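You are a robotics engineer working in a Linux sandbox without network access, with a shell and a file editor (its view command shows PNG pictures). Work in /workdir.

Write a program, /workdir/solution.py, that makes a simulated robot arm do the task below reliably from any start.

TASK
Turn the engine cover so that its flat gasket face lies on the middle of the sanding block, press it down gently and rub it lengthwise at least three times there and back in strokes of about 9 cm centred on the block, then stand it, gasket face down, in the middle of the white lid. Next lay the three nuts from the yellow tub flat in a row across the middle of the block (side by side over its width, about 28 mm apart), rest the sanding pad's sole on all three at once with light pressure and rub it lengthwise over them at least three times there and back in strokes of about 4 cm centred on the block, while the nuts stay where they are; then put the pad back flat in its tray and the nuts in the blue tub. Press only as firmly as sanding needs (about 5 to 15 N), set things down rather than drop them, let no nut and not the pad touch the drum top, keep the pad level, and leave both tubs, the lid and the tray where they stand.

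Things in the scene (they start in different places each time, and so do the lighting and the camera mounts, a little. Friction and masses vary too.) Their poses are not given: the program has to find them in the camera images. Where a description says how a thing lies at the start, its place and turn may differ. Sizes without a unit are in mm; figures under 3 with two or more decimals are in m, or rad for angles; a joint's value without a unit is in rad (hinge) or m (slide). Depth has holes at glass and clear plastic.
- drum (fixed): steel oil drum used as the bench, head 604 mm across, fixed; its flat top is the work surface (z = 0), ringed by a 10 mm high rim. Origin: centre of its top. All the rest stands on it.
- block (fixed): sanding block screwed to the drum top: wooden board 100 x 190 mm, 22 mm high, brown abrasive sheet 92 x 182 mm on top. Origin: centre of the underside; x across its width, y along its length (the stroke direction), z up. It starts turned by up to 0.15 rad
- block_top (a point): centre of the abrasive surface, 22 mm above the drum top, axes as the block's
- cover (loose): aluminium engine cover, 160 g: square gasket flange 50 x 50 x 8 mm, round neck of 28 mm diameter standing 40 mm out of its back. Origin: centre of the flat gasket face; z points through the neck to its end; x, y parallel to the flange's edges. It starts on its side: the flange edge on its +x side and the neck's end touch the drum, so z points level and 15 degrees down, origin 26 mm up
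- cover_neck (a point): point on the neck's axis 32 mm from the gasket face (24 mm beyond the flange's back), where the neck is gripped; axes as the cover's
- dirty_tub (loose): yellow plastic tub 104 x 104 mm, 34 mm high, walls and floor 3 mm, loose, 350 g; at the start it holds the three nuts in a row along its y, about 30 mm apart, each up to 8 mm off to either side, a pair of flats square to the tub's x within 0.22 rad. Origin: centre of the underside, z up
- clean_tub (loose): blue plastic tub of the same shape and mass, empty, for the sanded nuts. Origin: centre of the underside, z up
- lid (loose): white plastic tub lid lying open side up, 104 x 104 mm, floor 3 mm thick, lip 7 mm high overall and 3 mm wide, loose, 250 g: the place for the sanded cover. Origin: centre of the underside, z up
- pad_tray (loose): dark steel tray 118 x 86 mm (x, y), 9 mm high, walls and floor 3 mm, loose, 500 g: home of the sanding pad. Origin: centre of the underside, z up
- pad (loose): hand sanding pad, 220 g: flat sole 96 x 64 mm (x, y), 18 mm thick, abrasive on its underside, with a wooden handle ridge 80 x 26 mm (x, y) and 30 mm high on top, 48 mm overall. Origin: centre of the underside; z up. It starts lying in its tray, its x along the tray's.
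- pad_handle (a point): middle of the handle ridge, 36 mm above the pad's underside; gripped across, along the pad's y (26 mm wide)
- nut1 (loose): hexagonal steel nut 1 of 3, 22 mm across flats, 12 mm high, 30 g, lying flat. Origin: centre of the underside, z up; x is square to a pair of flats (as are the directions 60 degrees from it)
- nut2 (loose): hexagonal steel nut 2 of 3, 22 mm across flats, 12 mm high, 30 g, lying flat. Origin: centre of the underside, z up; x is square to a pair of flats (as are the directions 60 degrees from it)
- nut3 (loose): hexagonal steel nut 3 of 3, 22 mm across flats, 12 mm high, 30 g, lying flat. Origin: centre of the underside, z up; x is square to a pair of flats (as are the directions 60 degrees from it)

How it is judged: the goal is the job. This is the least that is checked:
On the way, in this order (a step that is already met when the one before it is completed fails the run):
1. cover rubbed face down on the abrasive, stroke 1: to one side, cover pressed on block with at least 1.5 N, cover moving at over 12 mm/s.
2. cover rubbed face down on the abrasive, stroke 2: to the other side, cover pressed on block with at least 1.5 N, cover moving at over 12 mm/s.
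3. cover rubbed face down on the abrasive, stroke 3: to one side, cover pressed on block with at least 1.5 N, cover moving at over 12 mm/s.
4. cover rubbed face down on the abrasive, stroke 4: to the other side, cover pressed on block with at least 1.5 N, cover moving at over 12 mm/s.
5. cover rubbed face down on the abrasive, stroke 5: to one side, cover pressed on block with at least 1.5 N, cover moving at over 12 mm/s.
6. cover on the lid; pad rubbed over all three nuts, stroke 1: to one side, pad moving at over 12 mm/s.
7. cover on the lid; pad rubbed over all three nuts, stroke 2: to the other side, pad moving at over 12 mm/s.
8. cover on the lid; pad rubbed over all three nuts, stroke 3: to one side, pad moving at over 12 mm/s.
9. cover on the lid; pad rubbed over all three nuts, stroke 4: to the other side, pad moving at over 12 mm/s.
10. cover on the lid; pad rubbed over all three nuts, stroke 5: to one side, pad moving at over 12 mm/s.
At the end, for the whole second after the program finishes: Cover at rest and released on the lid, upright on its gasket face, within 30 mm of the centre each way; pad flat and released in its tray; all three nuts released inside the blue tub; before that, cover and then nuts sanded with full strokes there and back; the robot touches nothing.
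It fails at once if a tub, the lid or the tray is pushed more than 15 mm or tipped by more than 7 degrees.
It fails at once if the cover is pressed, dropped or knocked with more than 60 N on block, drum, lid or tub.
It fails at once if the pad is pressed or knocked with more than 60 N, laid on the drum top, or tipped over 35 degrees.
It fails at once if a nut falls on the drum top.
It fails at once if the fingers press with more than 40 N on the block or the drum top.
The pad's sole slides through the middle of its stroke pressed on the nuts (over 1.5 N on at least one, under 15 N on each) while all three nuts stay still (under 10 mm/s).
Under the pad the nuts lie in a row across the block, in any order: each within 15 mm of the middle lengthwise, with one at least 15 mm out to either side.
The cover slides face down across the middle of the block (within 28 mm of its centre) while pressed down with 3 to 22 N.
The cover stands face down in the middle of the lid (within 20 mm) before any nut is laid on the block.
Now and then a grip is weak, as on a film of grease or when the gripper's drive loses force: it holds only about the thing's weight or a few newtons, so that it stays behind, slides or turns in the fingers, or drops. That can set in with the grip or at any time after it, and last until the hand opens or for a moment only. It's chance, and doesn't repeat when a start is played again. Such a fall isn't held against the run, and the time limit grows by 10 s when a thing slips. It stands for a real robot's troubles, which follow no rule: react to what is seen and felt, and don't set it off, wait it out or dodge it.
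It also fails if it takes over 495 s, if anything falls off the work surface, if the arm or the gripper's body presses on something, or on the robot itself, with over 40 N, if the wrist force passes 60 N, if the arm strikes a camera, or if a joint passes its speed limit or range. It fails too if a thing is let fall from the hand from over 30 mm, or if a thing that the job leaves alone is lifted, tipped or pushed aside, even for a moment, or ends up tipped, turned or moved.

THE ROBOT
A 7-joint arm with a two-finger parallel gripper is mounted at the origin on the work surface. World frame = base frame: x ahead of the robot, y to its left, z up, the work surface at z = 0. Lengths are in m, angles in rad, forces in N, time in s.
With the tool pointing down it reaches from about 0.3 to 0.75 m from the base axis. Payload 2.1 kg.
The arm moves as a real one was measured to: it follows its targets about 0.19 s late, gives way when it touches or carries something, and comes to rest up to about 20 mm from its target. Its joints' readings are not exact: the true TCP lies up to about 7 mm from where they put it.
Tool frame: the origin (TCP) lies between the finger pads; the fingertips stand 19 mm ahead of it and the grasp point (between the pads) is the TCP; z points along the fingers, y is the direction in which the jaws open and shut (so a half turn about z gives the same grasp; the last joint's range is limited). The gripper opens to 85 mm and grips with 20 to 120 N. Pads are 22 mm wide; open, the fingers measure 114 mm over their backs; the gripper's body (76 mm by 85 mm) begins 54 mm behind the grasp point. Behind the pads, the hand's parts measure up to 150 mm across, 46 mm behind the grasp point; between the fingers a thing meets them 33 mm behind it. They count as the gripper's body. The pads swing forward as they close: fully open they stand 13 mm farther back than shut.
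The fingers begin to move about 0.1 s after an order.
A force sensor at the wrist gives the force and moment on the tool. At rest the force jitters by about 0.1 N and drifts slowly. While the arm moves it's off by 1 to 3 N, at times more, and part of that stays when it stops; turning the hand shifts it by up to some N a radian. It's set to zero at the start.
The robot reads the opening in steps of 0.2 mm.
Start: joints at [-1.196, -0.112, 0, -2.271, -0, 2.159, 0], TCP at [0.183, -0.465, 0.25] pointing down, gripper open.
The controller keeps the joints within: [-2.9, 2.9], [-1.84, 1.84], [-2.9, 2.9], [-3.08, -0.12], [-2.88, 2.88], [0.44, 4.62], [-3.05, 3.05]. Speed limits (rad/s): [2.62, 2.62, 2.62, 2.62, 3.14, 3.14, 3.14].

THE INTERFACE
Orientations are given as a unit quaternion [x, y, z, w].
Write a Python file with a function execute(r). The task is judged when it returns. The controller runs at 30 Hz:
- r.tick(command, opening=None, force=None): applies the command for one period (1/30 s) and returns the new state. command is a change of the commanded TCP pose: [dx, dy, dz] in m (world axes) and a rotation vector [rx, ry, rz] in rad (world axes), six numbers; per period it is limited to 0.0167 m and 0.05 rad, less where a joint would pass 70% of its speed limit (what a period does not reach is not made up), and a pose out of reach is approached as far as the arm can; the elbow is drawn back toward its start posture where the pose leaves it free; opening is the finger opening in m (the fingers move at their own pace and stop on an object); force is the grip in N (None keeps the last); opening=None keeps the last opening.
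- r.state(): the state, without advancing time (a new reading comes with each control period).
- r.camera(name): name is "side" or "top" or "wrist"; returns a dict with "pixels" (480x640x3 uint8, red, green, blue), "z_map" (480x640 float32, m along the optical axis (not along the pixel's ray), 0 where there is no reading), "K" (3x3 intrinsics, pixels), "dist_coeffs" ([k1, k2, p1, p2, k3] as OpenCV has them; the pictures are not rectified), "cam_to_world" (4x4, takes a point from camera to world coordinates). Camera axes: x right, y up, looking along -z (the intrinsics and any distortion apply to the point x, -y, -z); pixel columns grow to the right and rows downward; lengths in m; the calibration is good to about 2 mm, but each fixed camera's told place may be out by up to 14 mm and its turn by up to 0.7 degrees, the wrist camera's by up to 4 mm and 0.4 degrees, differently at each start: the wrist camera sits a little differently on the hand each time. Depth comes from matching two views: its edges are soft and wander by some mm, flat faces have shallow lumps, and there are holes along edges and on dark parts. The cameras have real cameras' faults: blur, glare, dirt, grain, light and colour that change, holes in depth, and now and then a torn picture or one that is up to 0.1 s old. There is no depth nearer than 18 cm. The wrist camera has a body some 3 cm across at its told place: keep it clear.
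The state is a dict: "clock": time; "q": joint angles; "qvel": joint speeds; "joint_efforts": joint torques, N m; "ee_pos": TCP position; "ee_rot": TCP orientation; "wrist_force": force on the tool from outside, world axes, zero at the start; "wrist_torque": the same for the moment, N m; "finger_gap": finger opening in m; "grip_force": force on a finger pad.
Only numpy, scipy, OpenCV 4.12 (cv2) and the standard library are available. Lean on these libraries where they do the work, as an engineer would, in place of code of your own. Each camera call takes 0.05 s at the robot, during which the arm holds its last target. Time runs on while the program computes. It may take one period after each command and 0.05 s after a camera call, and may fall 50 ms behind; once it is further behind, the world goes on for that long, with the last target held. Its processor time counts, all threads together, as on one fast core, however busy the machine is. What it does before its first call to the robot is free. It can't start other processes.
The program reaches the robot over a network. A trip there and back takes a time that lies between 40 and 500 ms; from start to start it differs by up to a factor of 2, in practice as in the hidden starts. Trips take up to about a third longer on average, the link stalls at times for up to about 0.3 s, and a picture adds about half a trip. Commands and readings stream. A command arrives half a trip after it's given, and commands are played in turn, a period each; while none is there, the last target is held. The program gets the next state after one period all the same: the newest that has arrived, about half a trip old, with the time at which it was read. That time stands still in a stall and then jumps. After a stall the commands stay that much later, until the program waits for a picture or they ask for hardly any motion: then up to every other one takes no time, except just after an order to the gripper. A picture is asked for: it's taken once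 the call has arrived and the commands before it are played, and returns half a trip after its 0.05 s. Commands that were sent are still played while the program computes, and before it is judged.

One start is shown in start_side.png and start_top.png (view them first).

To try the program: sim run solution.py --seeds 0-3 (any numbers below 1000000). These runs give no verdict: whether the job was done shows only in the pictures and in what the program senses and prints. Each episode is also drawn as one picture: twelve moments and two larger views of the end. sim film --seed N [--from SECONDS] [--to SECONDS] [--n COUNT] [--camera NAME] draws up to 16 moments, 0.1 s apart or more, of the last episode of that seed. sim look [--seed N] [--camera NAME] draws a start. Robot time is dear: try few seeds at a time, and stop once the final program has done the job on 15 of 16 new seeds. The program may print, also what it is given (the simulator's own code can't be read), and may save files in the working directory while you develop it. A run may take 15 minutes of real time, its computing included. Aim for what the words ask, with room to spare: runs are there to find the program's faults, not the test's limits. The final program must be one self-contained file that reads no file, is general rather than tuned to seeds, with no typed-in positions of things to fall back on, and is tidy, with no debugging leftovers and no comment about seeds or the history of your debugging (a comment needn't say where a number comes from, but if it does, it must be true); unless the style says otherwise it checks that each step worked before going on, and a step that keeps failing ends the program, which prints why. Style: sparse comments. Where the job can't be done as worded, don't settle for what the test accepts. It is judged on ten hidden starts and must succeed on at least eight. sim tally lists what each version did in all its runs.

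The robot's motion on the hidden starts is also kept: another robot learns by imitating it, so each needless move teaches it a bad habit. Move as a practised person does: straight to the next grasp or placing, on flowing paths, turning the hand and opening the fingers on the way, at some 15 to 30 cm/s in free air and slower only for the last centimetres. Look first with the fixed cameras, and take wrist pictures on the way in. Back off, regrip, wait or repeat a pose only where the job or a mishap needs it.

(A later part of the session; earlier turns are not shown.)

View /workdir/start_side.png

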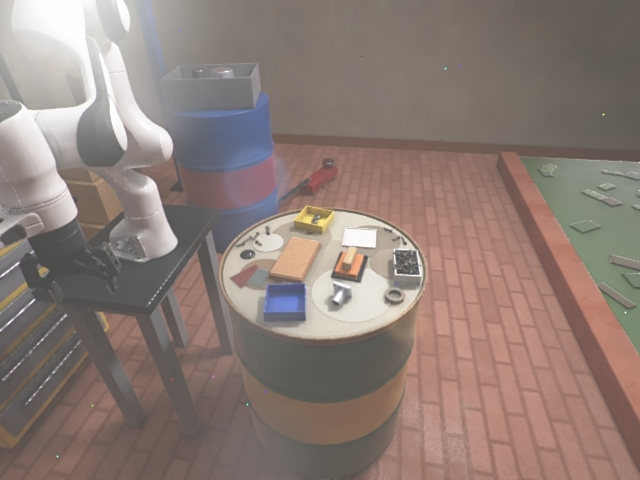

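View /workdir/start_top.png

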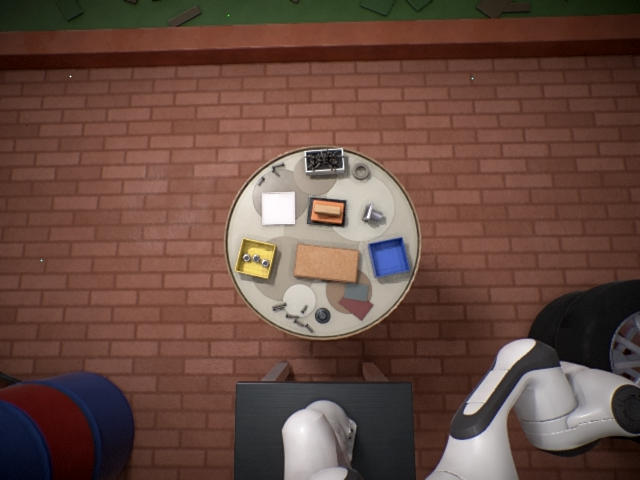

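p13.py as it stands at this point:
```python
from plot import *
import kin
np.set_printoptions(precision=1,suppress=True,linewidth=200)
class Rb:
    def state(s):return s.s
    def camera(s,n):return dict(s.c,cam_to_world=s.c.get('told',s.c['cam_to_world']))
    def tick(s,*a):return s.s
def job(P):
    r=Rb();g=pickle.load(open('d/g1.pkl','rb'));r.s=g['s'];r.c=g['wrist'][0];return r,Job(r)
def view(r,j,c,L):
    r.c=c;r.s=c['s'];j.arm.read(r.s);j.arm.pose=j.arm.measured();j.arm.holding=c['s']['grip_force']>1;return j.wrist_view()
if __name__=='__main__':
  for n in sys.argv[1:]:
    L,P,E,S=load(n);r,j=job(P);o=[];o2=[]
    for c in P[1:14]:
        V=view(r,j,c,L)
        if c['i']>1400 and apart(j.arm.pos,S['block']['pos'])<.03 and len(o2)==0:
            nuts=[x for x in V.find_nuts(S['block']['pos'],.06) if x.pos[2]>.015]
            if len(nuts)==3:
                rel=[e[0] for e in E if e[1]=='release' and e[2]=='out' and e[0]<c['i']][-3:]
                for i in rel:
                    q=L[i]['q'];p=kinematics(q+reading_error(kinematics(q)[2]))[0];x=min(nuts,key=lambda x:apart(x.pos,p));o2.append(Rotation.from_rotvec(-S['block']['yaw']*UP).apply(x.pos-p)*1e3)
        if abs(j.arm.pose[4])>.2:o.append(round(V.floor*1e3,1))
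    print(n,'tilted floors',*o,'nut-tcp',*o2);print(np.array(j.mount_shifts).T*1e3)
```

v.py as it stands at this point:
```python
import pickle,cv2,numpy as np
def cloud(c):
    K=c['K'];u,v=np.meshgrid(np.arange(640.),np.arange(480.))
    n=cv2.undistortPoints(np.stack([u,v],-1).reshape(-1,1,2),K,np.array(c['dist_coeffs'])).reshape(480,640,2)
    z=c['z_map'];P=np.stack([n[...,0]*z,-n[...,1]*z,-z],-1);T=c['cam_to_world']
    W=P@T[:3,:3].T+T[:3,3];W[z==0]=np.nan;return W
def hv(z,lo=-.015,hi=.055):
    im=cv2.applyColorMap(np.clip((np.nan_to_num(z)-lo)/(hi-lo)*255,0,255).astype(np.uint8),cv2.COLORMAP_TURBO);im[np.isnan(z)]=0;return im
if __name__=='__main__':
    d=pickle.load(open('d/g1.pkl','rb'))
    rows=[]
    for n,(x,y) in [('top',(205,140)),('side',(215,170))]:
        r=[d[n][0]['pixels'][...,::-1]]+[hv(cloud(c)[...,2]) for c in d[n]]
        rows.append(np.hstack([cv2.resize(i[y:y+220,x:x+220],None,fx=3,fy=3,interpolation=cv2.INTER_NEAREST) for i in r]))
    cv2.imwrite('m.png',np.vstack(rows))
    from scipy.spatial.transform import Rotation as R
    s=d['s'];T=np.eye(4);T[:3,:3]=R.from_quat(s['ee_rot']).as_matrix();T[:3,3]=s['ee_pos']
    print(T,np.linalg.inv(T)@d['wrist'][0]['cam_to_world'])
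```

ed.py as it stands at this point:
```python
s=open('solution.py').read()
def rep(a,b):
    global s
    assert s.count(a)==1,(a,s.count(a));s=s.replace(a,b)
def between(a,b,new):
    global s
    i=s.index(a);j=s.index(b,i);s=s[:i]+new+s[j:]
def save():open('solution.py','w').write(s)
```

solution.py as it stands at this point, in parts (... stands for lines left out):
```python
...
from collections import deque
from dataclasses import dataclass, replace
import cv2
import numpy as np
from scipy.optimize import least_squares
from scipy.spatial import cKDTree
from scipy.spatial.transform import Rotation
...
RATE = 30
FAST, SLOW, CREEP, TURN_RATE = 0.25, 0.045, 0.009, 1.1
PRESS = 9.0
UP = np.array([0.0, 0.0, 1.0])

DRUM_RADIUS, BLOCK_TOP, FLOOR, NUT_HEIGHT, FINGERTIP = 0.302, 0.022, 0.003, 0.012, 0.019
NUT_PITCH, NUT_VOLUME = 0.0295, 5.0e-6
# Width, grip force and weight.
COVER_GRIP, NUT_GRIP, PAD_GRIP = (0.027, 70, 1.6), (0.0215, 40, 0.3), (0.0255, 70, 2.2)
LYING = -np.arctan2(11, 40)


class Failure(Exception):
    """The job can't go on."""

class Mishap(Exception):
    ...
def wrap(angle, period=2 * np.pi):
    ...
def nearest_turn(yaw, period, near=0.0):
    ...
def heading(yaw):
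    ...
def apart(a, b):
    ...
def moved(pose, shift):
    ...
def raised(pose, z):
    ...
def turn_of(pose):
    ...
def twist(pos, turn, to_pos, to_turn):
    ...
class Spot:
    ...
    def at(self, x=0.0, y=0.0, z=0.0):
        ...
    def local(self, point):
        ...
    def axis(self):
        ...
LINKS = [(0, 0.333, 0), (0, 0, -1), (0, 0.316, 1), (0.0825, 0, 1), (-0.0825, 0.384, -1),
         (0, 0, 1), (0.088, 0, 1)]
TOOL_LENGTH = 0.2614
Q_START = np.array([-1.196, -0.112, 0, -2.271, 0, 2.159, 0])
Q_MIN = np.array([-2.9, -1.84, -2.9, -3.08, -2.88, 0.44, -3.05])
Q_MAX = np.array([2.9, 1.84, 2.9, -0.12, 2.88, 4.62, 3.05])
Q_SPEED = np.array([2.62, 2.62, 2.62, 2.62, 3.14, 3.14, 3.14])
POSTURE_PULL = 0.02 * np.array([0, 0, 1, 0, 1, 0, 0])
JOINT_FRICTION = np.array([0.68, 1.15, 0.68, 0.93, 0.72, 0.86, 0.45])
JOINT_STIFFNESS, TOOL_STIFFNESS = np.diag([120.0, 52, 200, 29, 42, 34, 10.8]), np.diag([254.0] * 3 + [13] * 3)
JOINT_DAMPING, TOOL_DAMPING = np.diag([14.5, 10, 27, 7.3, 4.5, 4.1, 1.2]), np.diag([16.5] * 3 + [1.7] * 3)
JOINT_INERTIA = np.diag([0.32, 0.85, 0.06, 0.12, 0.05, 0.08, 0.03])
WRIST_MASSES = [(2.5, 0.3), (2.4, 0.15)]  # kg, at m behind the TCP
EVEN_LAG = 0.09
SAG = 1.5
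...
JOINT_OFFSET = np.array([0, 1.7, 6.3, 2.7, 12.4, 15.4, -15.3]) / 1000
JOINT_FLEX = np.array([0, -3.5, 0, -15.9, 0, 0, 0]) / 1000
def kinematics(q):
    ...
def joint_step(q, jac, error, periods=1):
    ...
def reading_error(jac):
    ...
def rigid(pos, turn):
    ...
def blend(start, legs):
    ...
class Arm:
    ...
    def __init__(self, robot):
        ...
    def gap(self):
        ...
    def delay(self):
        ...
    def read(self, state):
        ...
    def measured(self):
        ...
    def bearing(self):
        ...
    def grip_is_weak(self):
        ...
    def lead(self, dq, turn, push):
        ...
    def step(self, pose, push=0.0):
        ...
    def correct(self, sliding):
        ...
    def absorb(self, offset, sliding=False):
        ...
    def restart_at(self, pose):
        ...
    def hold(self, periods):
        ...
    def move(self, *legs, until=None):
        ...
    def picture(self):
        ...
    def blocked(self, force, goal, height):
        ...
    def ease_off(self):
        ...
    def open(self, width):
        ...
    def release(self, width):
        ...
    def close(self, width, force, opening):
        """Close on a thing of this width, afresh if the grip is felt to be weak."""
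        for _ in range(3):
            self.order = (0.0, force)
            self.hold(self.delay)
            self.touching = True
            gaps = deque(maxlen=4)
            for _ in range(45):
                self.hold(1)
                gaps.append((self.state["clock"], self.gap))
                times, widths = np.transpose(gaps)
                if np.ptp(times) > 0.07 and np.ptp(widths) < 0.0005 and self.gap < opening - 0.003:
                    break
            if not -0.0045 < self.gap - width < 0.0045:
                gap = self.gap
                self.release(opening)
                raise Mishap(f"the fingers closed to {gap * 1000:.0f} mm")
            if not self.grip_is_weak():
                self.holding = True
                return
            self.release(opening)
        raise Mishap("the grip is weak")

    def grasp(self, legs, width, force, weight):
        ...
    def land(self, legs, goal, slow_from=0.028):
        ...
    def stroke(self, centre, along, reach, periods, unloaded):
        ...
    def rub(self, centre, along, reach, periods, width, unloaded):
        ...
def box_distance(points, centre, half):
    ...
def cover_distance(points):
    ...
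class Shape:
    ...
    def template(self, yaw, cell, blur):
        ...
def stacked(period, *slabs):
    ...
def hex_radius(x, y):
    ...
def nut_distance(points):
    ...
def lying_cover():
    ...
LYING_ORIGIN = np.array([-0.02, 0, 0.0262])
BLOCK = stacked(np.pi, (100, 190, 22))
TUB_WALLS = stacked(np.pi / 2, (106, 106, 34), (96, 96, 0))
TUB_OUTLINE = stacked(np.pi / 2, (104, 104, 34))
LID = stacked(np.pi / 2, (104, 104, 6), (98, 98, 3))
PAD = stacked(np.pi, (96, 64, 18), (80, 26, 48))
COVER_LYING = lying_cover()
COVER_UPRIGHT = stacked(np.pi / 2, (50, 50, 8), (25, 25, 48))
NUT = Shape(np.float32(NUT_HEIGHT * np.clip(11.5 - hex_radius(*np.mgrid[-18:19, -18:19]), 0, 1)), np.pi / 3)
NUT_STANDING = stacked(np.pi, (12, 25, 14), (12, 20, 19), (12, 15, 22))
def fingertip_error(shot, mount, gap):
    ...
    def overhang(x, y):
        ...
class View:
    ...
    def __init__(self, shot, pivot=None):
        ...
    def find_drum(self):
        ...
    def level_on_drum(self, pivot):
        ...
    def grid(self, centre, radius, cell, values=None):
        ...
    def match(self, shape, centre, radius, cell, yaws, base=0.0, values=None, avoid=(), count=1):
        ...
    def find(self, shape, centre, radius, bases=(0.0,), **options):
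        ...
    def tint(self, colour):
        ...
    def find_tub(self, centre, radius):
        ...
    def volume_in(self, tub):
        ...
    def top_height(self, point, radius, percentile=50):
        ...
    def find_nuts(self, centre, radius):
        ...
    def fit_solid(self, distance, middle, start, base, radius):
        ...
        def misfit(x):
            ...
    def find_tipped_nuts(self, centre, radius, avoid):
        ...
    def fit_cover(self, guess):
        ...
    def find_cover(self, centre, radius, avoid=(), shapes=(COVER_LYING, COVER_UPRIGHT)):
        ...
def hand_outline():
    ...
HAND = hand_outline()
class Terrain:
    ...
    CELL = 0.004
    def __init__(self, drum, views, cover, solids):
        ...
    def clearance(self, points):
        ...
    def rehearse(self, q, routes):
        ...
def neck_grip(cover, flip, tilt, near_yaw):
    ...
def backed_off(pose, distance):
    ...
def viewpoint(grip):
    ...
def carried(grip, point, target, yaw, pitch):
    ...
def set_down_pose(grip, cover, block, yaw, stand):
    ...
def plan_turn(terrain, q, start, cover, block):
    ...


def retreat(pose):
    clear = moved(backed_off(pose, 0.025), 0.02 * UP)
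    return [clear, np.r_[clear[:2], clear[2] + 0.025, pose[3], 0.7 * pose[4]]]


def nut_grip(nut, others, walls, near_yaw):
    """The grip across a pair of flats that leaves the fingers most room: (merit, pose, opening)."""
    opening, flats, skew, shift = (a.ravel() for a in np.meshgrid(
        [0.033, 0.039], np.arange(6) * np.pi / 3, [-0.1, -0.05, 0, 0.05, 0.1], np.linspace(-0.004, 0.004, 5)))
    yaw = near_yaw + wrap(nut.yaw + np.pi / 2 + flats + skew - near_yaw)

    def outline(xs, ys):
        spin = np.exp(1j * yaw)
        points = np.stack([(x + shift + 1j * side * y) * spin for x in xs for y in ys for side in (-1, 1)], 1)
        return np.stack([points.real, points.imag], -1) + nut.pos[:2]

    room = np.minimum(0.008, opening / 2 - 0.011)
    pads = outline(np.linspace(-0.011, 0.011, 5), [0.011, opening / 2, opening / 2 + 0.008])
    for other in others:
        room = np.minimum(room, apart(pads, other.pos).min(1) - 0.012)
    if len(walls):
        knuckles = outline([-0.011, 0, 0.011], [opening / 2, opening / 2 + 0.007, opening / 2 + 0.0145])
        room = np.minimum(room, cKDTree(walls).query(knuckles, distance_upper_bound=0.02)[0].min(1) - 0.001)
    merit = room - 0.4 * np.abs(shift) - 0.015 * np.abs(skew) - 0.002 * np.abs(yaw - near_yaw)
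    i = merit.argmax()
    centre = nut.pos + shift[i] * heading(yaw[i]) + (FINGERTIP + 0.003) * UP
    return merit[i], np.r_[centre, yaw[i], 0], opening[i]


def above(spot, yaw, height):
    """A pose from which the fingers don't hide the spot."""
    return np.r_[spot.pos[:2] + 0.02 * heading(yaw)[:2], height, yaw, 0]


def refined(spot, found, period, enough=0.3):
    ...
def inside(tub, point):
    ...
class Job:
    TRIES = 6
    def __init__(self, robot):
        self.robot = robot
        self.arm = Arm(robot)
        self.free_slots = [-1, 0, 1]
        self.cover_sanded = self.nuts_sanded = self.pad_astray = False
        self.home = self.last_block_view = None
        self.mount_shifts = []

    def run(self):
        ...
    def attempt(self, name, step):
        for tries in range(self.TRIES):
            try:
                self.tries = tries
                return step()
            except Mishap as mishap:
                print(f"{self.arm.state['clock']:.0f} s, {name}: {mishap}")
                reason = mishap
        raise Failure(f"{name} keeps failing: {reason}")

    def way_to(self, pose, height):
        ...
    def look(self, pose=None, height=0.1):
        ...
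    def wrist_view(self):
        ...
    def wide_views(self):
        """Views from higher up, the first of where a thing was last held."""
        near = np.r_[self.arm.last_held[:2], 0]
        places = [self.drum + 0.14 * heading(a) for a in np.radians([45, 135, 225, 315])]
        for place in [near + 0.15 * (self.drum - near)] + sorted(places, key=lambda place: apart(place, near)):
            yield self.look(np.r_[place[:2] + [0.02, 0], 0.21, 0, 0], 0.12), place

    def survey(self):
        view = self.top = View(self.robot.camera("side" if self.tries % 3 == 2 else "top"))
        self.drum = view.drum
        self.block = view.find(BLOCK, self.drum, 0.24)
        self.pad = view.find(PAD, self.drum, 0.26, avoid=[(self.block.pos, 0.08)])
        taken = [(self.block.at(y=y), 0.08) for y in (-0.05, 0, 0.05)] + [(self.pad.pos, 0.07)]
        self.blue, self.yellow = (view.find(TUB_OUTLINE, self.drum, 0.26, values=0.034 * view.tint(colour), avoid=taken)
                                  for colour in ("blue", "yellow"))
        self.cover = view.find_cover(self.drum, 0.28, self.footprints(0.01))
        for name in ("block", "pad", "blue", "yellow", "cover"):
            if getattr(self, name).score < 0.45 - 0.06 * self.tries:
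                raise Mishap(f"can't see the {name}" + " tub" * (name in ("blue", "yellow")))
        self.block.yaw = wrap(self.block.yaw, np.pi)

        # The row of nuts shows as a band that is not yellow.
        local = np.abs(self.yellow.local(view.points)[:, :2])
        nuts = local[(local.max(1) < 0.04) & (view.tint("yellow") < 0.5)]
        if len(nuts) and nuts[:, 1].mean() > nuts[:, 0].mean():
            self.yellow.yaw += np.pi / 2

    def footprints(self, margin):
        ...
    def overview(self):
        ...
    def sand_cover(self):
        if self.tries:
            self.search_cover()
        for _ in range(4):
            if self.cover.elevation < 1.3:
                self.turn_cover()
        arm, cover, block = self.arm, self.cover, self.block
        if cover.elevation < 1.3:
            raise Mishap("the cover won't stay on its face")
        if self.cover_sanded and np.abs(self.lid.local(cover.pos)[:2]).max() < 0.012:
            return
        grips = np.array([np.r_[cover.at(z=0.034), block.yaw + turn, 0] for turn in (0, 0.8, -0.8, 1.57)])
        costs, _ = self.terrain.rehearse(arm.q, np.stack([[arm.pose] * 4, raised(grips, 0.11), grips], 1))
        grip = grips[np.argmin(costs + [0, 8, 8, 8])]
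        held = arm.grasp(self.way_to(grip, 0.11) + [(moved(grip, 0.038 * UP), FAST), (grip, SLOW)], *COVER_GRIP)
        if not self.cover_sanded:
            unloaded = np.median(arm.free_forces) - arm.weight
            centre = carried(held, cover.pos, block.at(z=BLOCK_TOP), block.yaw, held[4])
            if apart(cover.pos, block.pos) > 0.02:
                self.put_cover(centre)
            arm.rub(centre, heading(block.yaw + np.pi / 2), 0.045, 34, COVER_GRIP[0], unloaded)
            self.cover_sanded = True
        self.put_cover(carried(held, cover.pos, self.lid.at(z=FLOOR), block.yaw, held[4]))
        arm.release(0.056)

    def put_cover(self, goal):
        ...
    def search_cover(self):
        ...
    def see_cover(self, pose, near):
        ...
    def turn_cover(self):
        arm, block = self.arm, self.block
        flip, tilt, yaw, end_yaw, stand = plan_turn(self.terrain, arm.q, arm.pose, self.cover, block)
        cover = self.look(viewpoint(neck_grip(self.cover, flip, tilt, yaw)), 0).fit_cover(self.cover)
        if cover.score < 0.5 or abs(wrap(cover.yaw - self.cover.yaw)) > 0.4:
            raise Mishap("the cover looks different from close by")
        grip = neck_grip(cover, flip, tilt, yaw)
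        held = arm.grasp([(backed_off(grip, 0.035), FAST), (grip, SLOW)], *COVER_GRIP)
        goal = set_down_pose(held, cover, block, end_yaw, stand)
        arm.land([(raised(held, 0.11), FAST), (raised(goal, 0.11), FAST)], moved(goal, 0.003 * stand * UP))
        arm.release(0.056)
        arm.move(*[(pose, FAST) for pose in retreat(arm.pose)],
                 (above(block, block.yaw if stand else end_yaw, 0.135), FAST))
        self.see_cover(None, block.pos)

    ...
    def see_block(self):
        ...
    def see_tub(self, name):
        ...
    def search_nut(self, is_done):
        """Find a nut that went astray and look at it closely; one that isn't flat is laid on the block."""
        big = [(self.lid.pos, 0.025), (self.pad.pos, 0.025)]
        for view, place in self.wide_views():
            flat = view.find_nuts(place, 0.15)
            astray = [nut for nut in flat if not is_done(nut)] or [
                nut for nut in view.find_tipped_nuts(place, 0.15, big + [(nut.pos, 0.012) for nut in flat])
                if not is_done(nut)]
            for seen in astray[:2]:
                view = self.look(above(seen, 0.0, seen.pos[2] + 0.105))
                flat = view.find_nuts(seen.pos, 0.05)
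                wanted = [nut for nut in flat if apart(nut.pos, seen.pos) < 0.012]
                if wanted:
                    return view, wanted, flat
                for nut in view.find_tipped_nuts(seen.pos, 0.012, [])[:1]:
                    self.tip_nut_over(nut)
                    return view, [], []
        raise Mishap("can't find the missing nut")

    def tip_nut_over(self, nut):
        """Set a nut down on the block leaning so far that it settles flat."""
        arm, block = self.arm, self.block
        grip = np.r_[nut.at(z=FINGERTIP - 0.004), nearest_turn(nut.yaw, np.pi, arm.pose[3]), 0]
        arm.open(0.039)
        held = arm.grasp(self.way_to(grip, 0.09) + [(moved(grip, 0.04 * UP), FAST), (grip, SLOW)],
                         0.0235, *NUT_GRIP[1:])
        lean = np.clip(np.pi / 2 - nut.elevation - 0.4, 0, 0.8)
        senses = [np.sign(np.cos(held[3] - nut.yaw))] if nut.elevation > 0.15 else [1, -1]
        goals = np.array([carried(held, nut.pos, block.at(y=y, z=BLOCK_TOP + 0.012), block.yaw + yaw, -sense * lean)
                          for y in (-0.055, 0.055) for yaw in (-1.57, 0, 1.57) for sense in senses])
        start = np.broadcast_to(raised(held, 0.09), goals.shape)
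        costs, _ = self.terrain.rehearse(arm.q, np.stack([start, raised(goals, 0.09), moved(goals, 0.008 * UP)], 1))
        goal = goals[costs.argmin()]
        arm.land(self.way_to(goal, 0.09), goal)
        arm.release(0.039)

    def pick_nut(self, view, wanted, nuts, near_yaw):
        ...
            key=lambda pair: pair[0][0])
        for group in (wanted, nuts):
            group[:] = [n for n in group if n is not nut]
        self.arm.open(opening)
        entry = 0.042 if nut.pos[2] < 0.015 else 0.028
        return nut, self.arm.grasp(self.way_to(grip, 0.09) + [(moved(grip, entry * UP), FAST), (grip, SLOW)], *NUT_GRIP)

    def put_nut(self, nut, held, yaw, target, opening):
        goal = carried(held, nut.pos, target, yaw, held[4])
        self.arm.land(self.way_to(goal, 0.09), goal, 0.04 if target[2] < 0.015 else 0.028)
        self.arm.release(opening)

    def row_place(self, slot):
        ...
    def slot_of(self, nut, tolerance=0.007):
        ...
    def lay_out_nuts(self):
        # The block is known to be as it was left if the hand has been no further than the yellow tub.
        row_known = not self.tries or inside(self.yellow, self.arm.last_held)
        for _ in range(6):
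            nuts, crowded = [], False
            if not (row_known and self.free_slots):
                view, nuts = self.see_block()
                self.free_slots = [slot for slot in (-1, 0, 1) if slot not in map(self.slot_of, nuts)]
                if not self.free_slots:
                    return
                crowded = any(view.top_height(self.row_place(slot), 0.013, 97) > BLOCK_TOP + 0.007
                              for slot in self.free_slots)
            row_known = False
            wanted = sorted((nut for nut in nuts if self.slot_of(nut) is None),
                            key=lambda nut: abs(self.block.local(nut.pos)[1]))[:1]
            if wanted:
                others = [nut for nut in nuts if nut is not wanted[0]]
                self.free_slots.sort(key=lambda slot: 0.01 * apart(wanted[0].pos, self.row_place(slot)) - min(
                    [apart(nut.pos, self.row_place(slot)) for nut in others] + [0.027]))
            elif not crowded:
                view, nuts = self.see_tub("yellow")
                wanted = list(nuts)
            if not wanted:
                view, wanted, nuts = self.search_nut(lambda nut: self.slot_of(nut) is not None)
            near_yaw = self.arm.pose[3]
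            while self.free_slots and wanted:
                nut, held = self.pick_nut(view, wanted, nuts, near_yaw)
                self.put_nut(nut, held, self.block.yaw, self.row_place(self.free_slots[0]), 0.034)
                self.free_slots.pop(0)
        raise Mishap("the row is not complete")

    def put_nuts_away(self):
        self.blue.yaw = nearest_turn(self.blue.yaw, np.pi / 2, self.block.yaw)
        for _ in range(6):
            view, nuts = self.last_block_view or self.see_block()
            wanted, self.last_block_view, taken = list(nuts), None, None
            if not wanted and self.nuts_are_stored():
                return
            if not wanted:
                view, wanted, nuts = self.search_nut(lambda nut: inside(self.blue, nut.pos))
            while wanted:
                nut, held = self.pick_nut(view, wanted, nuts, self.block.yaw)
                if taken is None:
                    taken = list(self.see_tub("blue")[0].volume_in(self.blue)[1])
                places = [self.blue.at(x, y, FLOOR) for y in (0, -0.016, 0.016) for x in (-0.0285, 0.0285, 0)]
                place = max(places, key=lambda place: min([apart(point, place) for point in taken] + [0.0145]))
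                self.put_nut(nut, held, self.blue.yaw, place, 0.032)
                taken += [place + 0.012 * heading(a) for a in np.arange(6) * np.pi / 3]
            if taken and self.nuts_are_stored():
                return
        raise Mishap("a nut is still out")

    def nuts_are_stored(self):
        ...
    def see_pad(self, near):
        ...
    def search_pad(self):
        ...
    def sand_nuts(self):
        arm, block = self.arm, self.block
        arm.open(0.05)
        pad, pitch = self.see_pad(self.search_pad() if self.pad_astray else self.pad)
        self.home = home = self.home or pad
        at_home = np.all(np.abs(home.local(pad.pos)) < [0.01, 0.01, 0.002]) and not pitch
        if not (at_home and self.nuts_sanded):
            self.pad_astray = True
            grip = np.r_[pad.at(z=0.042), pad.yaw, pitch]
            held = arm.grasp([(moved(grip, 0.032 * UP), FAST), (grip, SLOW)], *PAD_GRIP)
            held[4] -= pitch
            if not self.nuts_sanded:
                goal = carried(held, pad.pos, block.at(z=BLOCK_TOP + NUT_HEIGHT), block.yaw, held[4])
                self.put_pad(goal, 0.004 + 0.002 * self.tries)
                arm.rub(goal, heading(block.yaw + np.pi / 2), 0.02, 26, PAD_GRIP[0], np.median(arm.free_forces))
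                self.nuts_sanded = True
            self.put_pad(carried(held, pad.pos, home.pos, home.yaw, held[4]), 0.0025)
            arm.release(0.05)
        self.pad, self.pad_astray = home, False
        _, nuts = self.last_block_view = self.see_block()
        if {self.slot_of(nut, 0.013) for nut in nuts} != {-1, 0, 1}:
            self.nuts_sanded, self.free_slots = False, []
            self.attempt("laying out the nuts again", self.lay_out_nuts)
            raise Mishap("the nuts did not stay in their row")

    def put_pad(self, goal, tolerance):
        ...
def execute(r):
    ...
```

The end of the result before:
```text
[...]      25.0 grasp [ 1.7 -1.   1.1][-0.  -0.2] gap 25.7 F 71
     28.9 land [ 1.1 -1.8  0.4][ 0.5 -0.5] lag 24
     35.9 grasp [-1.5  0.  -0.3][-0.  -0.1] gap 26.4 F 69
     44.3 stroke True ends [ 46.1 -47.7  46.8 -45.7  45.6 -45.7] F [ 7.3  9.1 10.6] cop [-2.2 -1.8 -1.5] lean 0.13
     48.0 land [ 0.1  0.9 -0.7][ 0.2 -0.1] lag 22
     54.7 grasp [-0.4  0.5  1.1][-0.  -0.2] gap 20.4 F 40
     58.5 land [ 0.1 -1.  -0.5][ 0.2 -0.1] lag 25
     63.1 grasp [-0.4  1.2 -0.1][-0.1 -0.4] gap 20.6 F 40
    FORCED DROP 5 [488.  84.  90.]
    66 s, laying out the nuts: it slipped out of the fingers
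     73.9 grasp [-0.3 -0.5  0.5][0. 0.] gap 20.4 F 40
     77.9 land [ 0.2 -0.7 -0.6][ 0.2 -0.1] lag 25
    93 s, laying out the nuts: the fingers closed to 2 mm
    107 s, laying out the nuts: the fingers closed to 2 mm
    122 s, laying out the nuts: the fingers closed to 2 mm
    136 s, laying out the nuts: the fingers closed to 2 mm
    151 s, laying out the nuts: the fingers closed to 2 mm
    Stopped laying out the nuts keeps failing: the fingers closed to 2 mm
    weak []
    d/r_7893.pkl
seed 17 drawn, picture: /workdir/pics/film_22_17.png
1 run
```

```bash
cd /workdir; cat > p15.py <<'E'
from p13 import *
from v import hv
L,P,E,S=load(sys.argv[1]);r,j=job(P);ims=[]
for c in P[1:]:
    V=view(r,j,c,L)
    if float(sys.argv[2])<c['s']['clock']<float(sys.argv[3]):
        p=j.arm.pos;h,v,co=V.grid(p,.12,.001);im=cv2.resize(hv(np.where(v,h,np.nan)),(480,480))
        fl=V.find_nuts(p,.1);tp=V.find_tipped_nuts(p,.1,[(x.pos,.012) for x in fl])
        print('%.1f'%c['s']['clock'],p*1e3,[(x.pos*1e3,'%.2f'%x.score) for x in fl],'TIP',[(x.pos*1e3,'%.2f %.2f'%(x.score,x.elevation)) for x in tp])
        for x in fl+tp:cv2.circle(im,tuple(((x.pos[:2]-co)[::-1]*2000).astype(int)),24,(255,255,255) if x.elevation>1.57 else (255,0,255))
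        ims.append(np.vstack([cv2.resize(c['pixels'][...,::-1],(480,360)),im]))
ims=ims[:8];ims+=[ims[0]*0]*(8-len(ims));cv2.imwrite('m.png',np.vstack([np.hstack(ims[:4]),np.hstack(ims[4:])]))
E
OMP_NUM_THREADS=1 python3 p15.py 7893 50 93
```

View /workdir/m.png

```text
51.8 [489.3 200.5 108.8] [(array([488.3, 177.5,   2.8]), '0.87'), (array([479.3, 150.5,   2.6]), '0.87'), (array([492.3, 209.5,   2.7]), '0.87')] TIP []
68.0 [520.4  -4.3 127.6] [(array([467.4,  -3.3,  21.1]), '0.86')] TIP []
71.0 [489.9 199.5 111.1] [(array([492.9, 209.5,   2.7]), '0.88')] TIP [(array([504. , 111.3,  10.3]), '1.63 0.03')]
80.4 [520.4  -3.6 128. ] [(array([467.4,  -3.6,  21.2]), '0.87'), (array([497.4,  -4.6,  21.2]), '0.88')] TIP [(array([624.2, -12. ,  16.5]), '1.08 1.47')]
83.6 [489.7 199.4 111.4] [] TIP [(array([503.9, 111.6,  10.4]), '1.67 0.03')]
87.0 [522.7  -0.4 213.1] [(array([466.7,  -3.4,  21.3]), '0.86'), (array([496.7,  -5.4,  21.3]), '0.87')] TIP []
89.5 [520.8 115.4 121.6] [] TIP [(array([503.1, 113.1,  10.5]), '1.49 0.00')]
```

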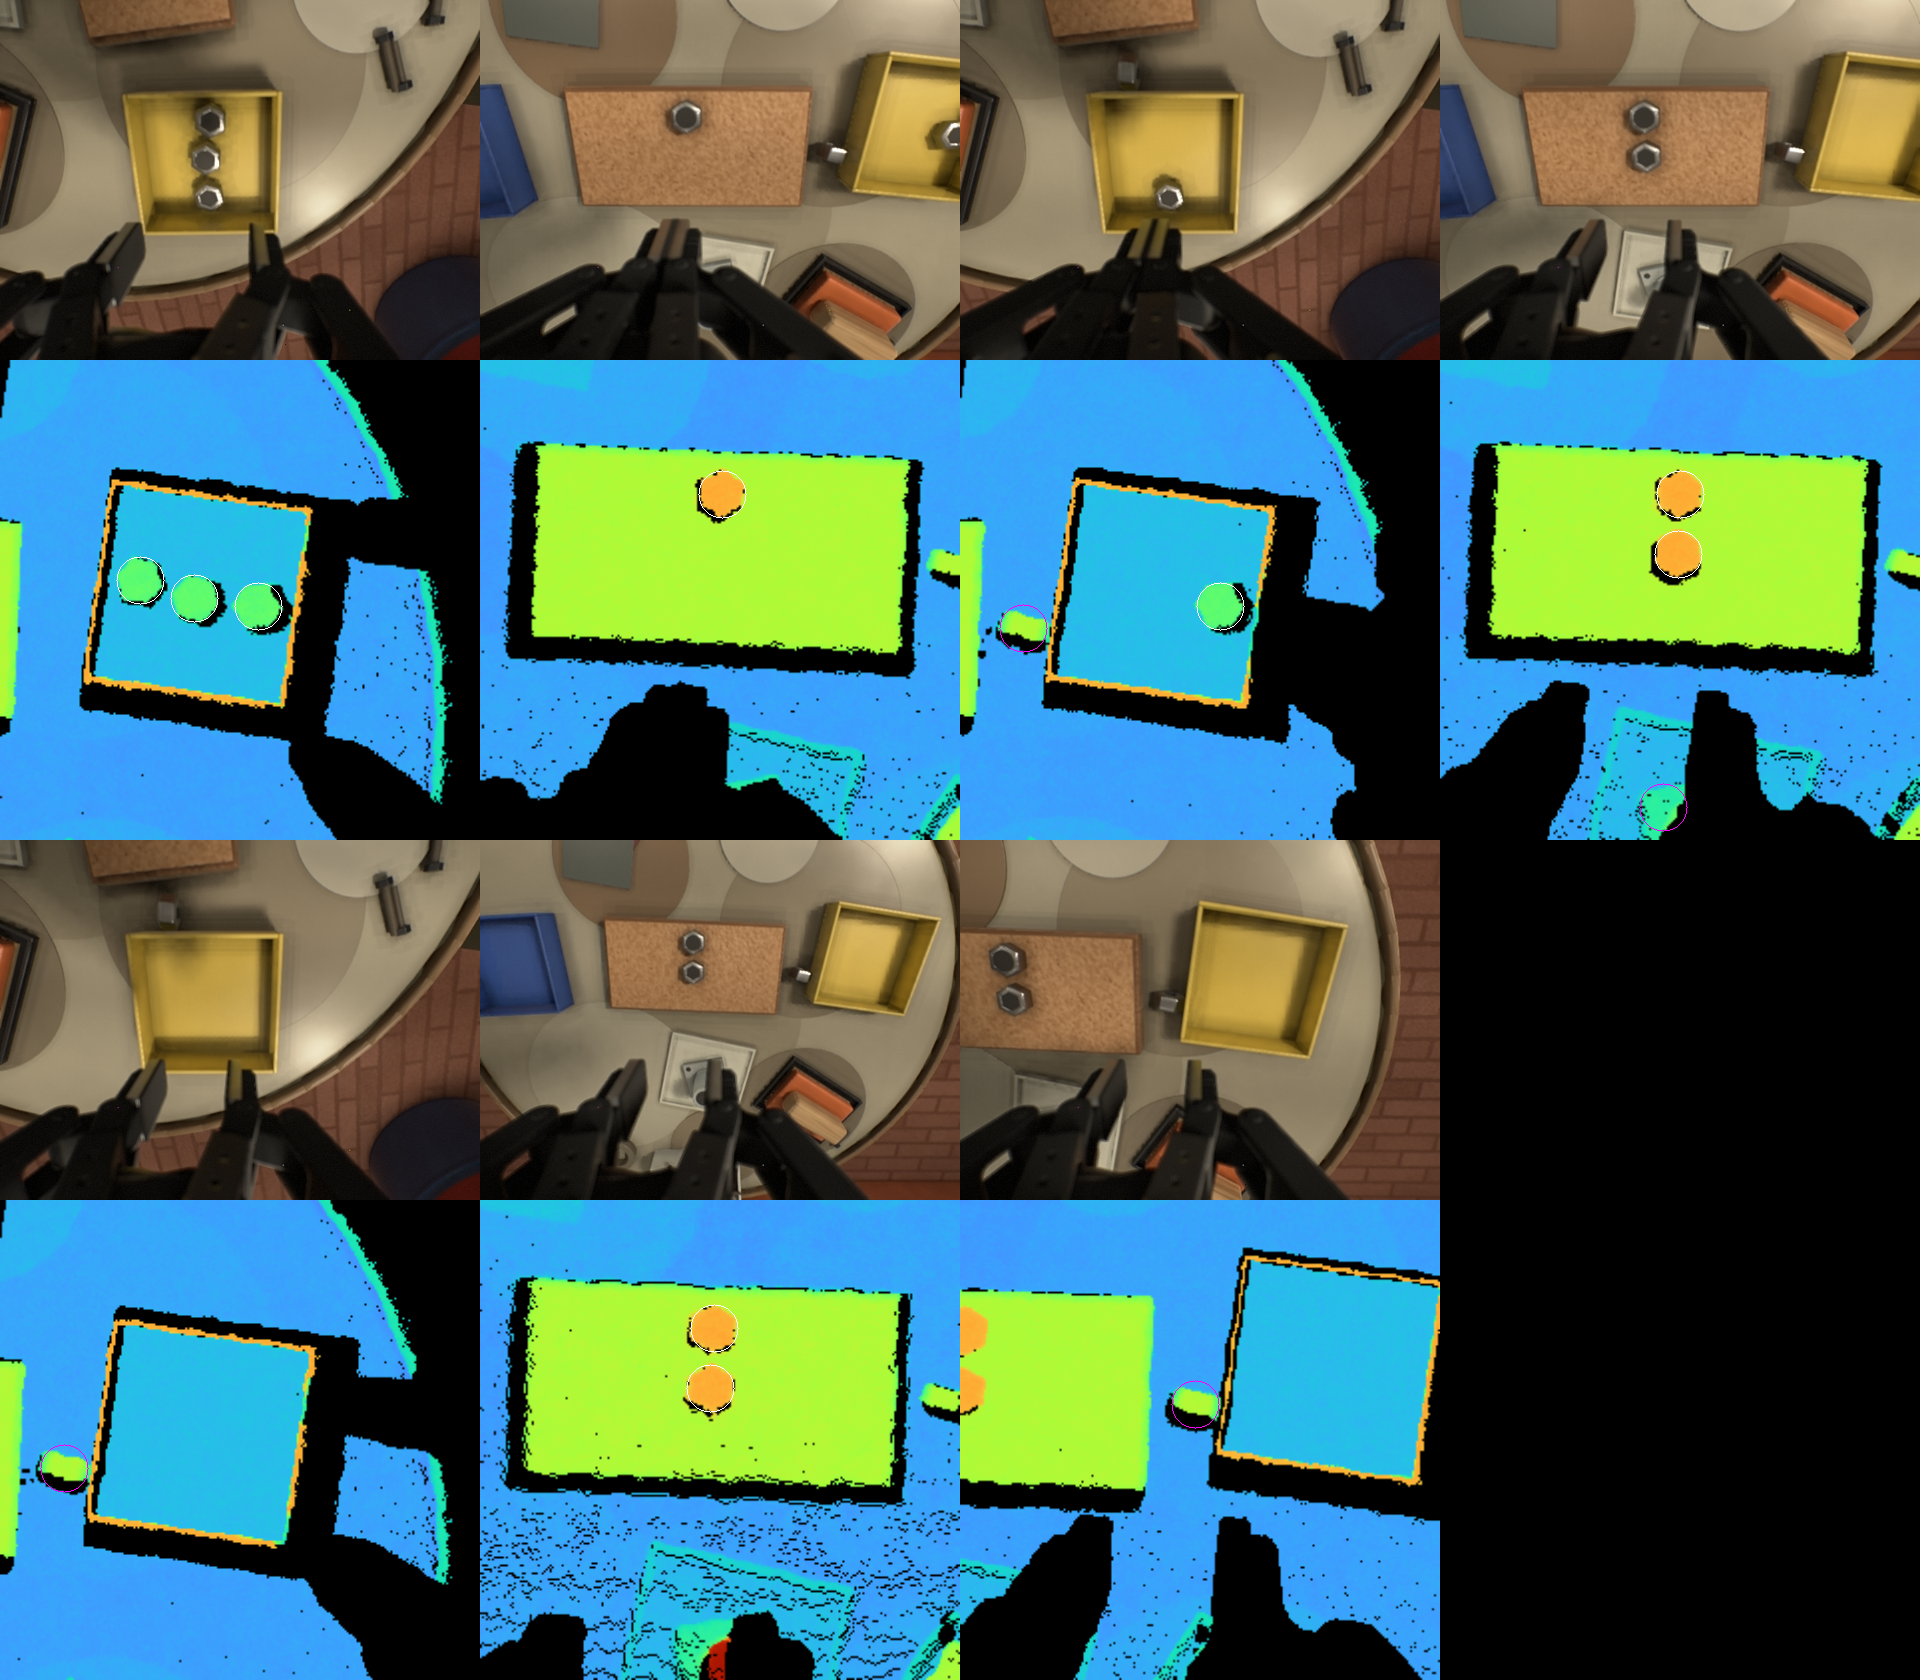

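```bash
cd /workdir; python3 - <<'E'
import ed
from ed import rep,between
between("def nut_grip(","def above(",'''def nut_grip(nut, sides, low, tall, near_yaw):
    """Of the sides (hand yaw, width, demerit), the grip with most room for the fingers among the
    low and the tall obstacles: (merit, pose, opening, width)."""
    side, spare, shift = (a.ravel() for a in np.meshgrid(
        np.arange(len(sides)), [0.011, 0.017], [-0.007, -0.004, -0.002, 0, 0.002, 0.004, 0.007]))
    yaw, width, demerit = np.array(sides)[side].T
    yaw, half = nearest_turn(yaw, np.pi, near_yaw), (width + spare) / 2
    room = np.minimum(0.008, spare / 2)
    for obstacles, thickness in ((low, 0.008), (tall, 0.0145)):
        outline = np.stack([(x + shift + 1j * sign * y) * np.exp(1j * yaw) for x in np.linspace(-0.011, 0.011, 5)
                            for y in np.linspace(width / 2, half + thickness, 5) for sign in (-1, 1)], 1)
        points = np.stack([outline.real, outline.imag], -1) + nut.pos[:2]
        if len(obstacles):
            room = np.minimum(room, cKDTree(obstacles).query(points, distance_upper_bound=0.012)[0].min(1) - 0.001)
    merit = room - 0.01 * (room < 0.001) - 0.4 * np.abs(shift) - demerit - 0.002 * np.abs(yaw - near_yaw)
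    i = merit.argmax()
    return merit[i], np.r_[nut.pos + shift[i] * heading(yaw[i]), yaw[i], 0], 2 * half[i], width[i]


def flat_sides(nut):
    return [(nut.yaw + np.pi / 2 + flats + skew, 0.0254 * np.cos(np.pi / 6 - abs(skew)), 0.015 * min(abs(skew), 0.25))
            for flats in np.arange(3) * np.pi / 3 for skew in (-0.26, -0.1, -0.05, 0, 0.05, 0.1, 0.26, 0.52)]


''')
between("    def tip_nut_over(","    def put_nut(",'''    def obstacles(self, view, nut, nuts, gone, base):
        """Points (x, y) of the low and the tall things about a nut that rests at height `base`."""
        heights, _, corner = view.grid(nut.pos, 0.05, 0.002)
        places = np.moveaxis(np.indices(heights.shape), 0, -1) * 0.002 + corner
        for other in [nut] + nuts + gone:
            heights[(apart(places, other.pos) < 0.016) & (heights < other.pos[2] + 0.016)] = 0
        rim = [xy for a in (-0.0505, 0.0505) for b in np.linspace(-0.05, 0.05, 41) for xy in ((a, b), (b, a))]
        tall = np.r_[places[heights > base + 0.017], [tub.at(*xy)[:2] for tub in (self.yellow, self.blue) for xy in rim]]
        low = [other.pos[:2] + 0.011 * heading(a)[:2] for other in nuts if other is not nut for a in np.arange(16) * np.pi / 8]
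        return np.vstack([places[heights > base + 0.005]] + low), tall

    def grasp_nut(self, grip, opening, width):
        self.arm.open(opening)
        entry = 0.042 if grip[2] < 0.035 else 0.028
        legs = self.way_to(grip, 0.09) + [(moved(grip, entry * UP), FAST), (grip, SLOW)]
        return self.arm.grasp(legs, width, *NUT_GRIP)

    def tip_nut_over(self, view, nut, nuts):
        """Set a nut on the block, leaning so far that it settles flat; if it is hemmed in and must be
        taken by its faces, as it stands."""
        arm, block = self.arm, self.block
        sides = [(nut.yaw, 0.024, 0)] + [(nut.yaw + np.pi / 2, NUT_HEIGHT, 0.004)] * bool(nut.elevation < 0.6)
        _, grip, opening, width = nut_grip(
            nut, sides, *self.obstacles(view, nut, nuts, [], nut.pos[2] - 0.008), arm.pose[3])
        held = self.grasp_nut(moved(grip, (FINGERTIP - 0.004) * UP), opening, width)
        lean = np.clip(np.pi / 2 - nut.elevation - 0.4, 0, 0.8) * (width > NUT_HEIGHT)
        senses = [np.sign(np.cos(held[3] - nut.yaw))] if nut.elevation > 0.15 else [1, -1]
        goals = np.array([carried(held, nut.pos, block.at(y=y, z=BLOCK_TOP + 0.012), block.yaw + yaw, -sense * lean)
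                          for y in (-0.06, 0.06) for yaw in (-1.57, 0, 1.57) for sense in senses])
        start = np.broadcast_to(raised(held, 0.09), goals.shape)
        costs, _ = self.terrain.rehearse(arm.q, np.stack([start, raised(goals, 0.09), moved(goals, 0.008 * UP)], 1))
        goal = goals[costs.argmin()]
        arm.land(self.way_to(goal, 0.09), goal)
        arm.release(opening)
        return Spot(block.at(y=block.local(goal[:3])[1], z=BLOCK_TOP), 0.0)

    def pick_nuts(self, view, wanted, nuts, near_yaw):
        """Grip the wanted nuts one after another, the most accessible first: (nut, hand pose)."""
        gone = []
        while wanted:
            (_, grip, opening, width), nut = max(
                ((nut_grip(nut, flat_sides(nut), *self.obstacles(view, nut, nuts, gone, nut.pos[2]), near_yaw), nut)
                 for nut in wanted), key=lambda pair: pair[0][0])
            yield nut, self.grasp_nut(moved(grip, (FINGERTIP + 0.003) * UP), opening, width)
            gone.append(nut)
            wanted, nuts = ([n for n in group if n is not nut] for group in (wanted, nuts))

''')
between("            for seen in astray[:2]:","        raise Mishap(\"can't find the missing nut",'''            for seen in astray[:2]:
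                for _ in range(4):
                    view = self.look(above(seen, 0.0, seen.pos[2] + 0.105))
                    flat = view.find_nuts(seen.pos, 0.06)
                    wanted = [nut for nut in flat if apart(nut.pos, seen.pos) < 0.025 and not is_done(nut)]
                    if wanted:
                        return view, wanted[:1], flat
                    tipped = view.find_tipped_nuts(seen.pos, 0.022, [(nut.pos, 0.012) for nut in flat])
                    if not tipped:
                        break
                    seen = self.tip_nut_over(view, tipped[0], flat)
''')
rep('''            near_yaw = self.arm.pose[3]
            while self.free_slots and wanted:
                nut, held = self.pick_nut(view, wanted, nuts, near_yaw)
''','''            for nut, held in self.pick_nuts(view, wanted[:len(self.free_slots)], nuts, self.arm.pose[3]):
''')
rep('''            while wanted:
                nut, held = self.pick_nut(view, wanted, nuts, self.block.yaw)
''','''            for nut, held in self.pick_nuts(view, wanted, nuts, self.block.yaw):
''')
rep("# Width, grip force and weight.\nCOVER_GRIP, NUT_GRIP, PAD_GRIP = (0.027, 70, 1.6), (0.0215, 40, 0.3), (0.0255, 70, 2.2)","NECK_WIDTH, HANDLE_WIDTH = 0.028, 0.026\nCOVER_GRIP, NUT_GRIP, PAD_GRIP = (70, 1.6), (40, 0.3), (70, 2.2)  # grip force and weight")
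ed.s=ed.s.replace("], *COVER_GRIP)","], NECK_WIDTH, *COVER_GRIP)").replace("COVER_GRIP[0]","NECK_WIDTH").replace("], *PAD_GRIP)","], HANDLE_WIDTH, *PAD_GRIP)").replace("PAD_GRIP[0]","HANDLE_WIDTH")
rep("if not -0.0045 < self.gap - width < 0.0045:","if not -0.0055 < self.gap - width < 0.004:")
rep("big = [(self.lid.pos, 0.025), (self.pad.pos, 0.025)]","big = [(self.lid.pos, 0.032), (self.pad.pos, 0.025)]")
rep("                reason = mishap\n","                reason, self.mishap_at = mishap, self.arm.last_held\n")
rep("near = np.r_[self.arm.last_held[:2], 0]","near = np.r_[self.mishap_at[:2], 0]")
rep("inside(self.yellow, self.arm.last_held)","inside(self.yellow, self.mishap_at)")
rep("        self.mount_shifts = []\n","        self.mount_shifts = []\n        self.mishap_at = self.arm.last_held\n")
rep("        self.block.yaw = wrap(self.block.yaw, np.pi)\n","        self.block.yaw = wrap(self.block.yaw, np.pi)\n        self.mishap_at = self.block.pos\n")
ed.save()
E
cat > drops.sh <<'E'
cat solution.py dbg.py > dev.py; echo "DROPS+=[$2]" >> dev.py; sim run dev.py --seeds $1
E
cat > p16.py <<'E'
from p13 import *
import time
L,P,E,S=load('7893');r,j=job(P)
for k in S:setattr(j,k,Spot(**S[k]))
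for c in P[1:]:
    V=view(r,j,c,L)
    if 51<c['s']['clock']<52:
        nuts=V.find_nuts(j.yellow.pos,.06);t=time.process_time()
        for x in nuts:g=nut_grip(x,flat_sides(x),*j.obstacles(V,x,nuts,[],x.pos[2]),j.arm.pose[3]);print(g[0]*1e3,(g[1][:3]-x.pos)*1e3,np.degrees(g[1][3]),np.degrees(x.yaw),g[2:])
        print(time.process_time()-t)
    if 89<c['s']['clock']<90:
        x=V.find_tipped_nuts(j.arm.pos,.05,[])[0];print(nut_grip(x,[(x.yaw,.024,0),(x.yaw+np.pi/2,.012,.004)],*j.obstacles(V,x,[],[],x.pos[2]-.008),0))
E
OMP_NUM_THREADS=1 python3 p16.py; sh drops.sh 17 "(4,lambda A,j:A.pose[2]>.08 and apart(A.pose,j.block.pos)<.09)"
```

```text
5.379981261556803 [0. 0. 0.] 77.49999999999996 47.5 (np.float64(0.03299704525612474), np.float64(0.021997045256124743))
-0.5379631829419962 [-0.3 -7.   0. ] 87.13521102434588 0.0 (np.float64(0.033604290127212055), np.float64(0.022604290127212056))
1.2610566553440345 [0. 0. 0.] 80.00000000000001 50.0 (np.float64(0.03299704525612474), np.float64(0.021997045256124743))
0.07199761699999985
(np.float64(-0.011141979325768266), array([ 0.5,  0.1,  0. , -0.2,  0. ]), np.float64(0.035), np.float64(0.024))
seed 17: ran (126.94 s, 2.91 s of it while the program computed)
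  peaks (forces smoothed over 0.04 s; joint_speed as a share of its limit): {'wrist_N': 13.29, 'joint_speed': 0.57}
  printed:
    plan [ 638.6 -205.1   25. ] 121 1 [ 36.  -59.3 -80. ] True
     12.1 grasp [-0.6  1.6 -0.5][ 0.7 -0.1] gap 25.7 F 70
     16.6 land [ 1.3 -3.8  1. ][ 0.1 -0.6] lag 24
     23.6 grasp [-1.7 -0.2 -0.3][-0.  -0.1] gap 26.4 F 69
     31.9 stroke True ends [ 45.8 -47.3  47.1 -46.5  46.7 -45.8] F [ 7.1  9.  11.3] cop [-2.2 -2.1 -1. ] lean 0.12
     35.6 land [ 0.   0.7 -0.8][ 0.2 -0.1] lag 23
     42.1 grasp [-0.4  0.3  0.7][-0.  -0.2] gap 20.6 F 40
     46.0 land [ 0.1 -1.  -0.7][ 0.2 -0.1] lag 24
     50.7 grasp [-0.3  0.9 -0.1][-0.1 -0.3] gap 20.6 F 40
    FORCED DROP 4 [489.3  82.6  90. ]
    53 s, laying out the nuts: it slipped out of the fingers
     58.7 grasp [-0.1 -0.9  1.1][0.  0.3] gap 20.4 F 41
     61.6 land [-0.1 -1.3 -0.7][-0.1  0. ] lag 26
     70.1 grasp [-0.5 -0.5  0.4][0.1 0. ] gap 20.2 F 39
     74.1 land [ 0.2 -0.1 -0.5][ 0.1 -0.1] lag 24
     81.9 grasp [-0.4  0.1  0.8][ 0.1 -0.1] gap 24.8 F 70
     85.6 land [-1.3 -1.  -0.7][0.1 0.1] lag 26
     92.0 stroke True ends [ 20.9 -21.   23.4 -21.7  21.5 -20.7] F [ 7.4  9.3 12.2] cop [ -7.  -12.4 -11.1] lean 0.37
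     95.5 land [-0.1  0.3  0.2][-0.  -0.1] lag 26
    101.5 grasp [ 0.2 -1.2  1. ][ 0.1 -0.1] gap 20.6 F 40
    107.3 land [-0.2 -0.9 -0.9][0.2 0.3] lag 24
    111.3 grasp [-0.1  1.8  0.3][-0.1  0.1] gap 20.6 F 41
    115.0 land [-1.3 -2.7 -0.9][0.1 0.3] lag 27
    118.9 grasp [0.1 2.3 0.3][-0.1  0.1] gap 20.6 F 41
    122.6 land [-0.8 -2.3 -0.8][0.2 0.3] lag 27
    DONE
    weak [(50.7, 21)]
    d/r_7893.pkl
seed 17 drawn, picture: /workdir/pics/film_23_17.png
1 run
```

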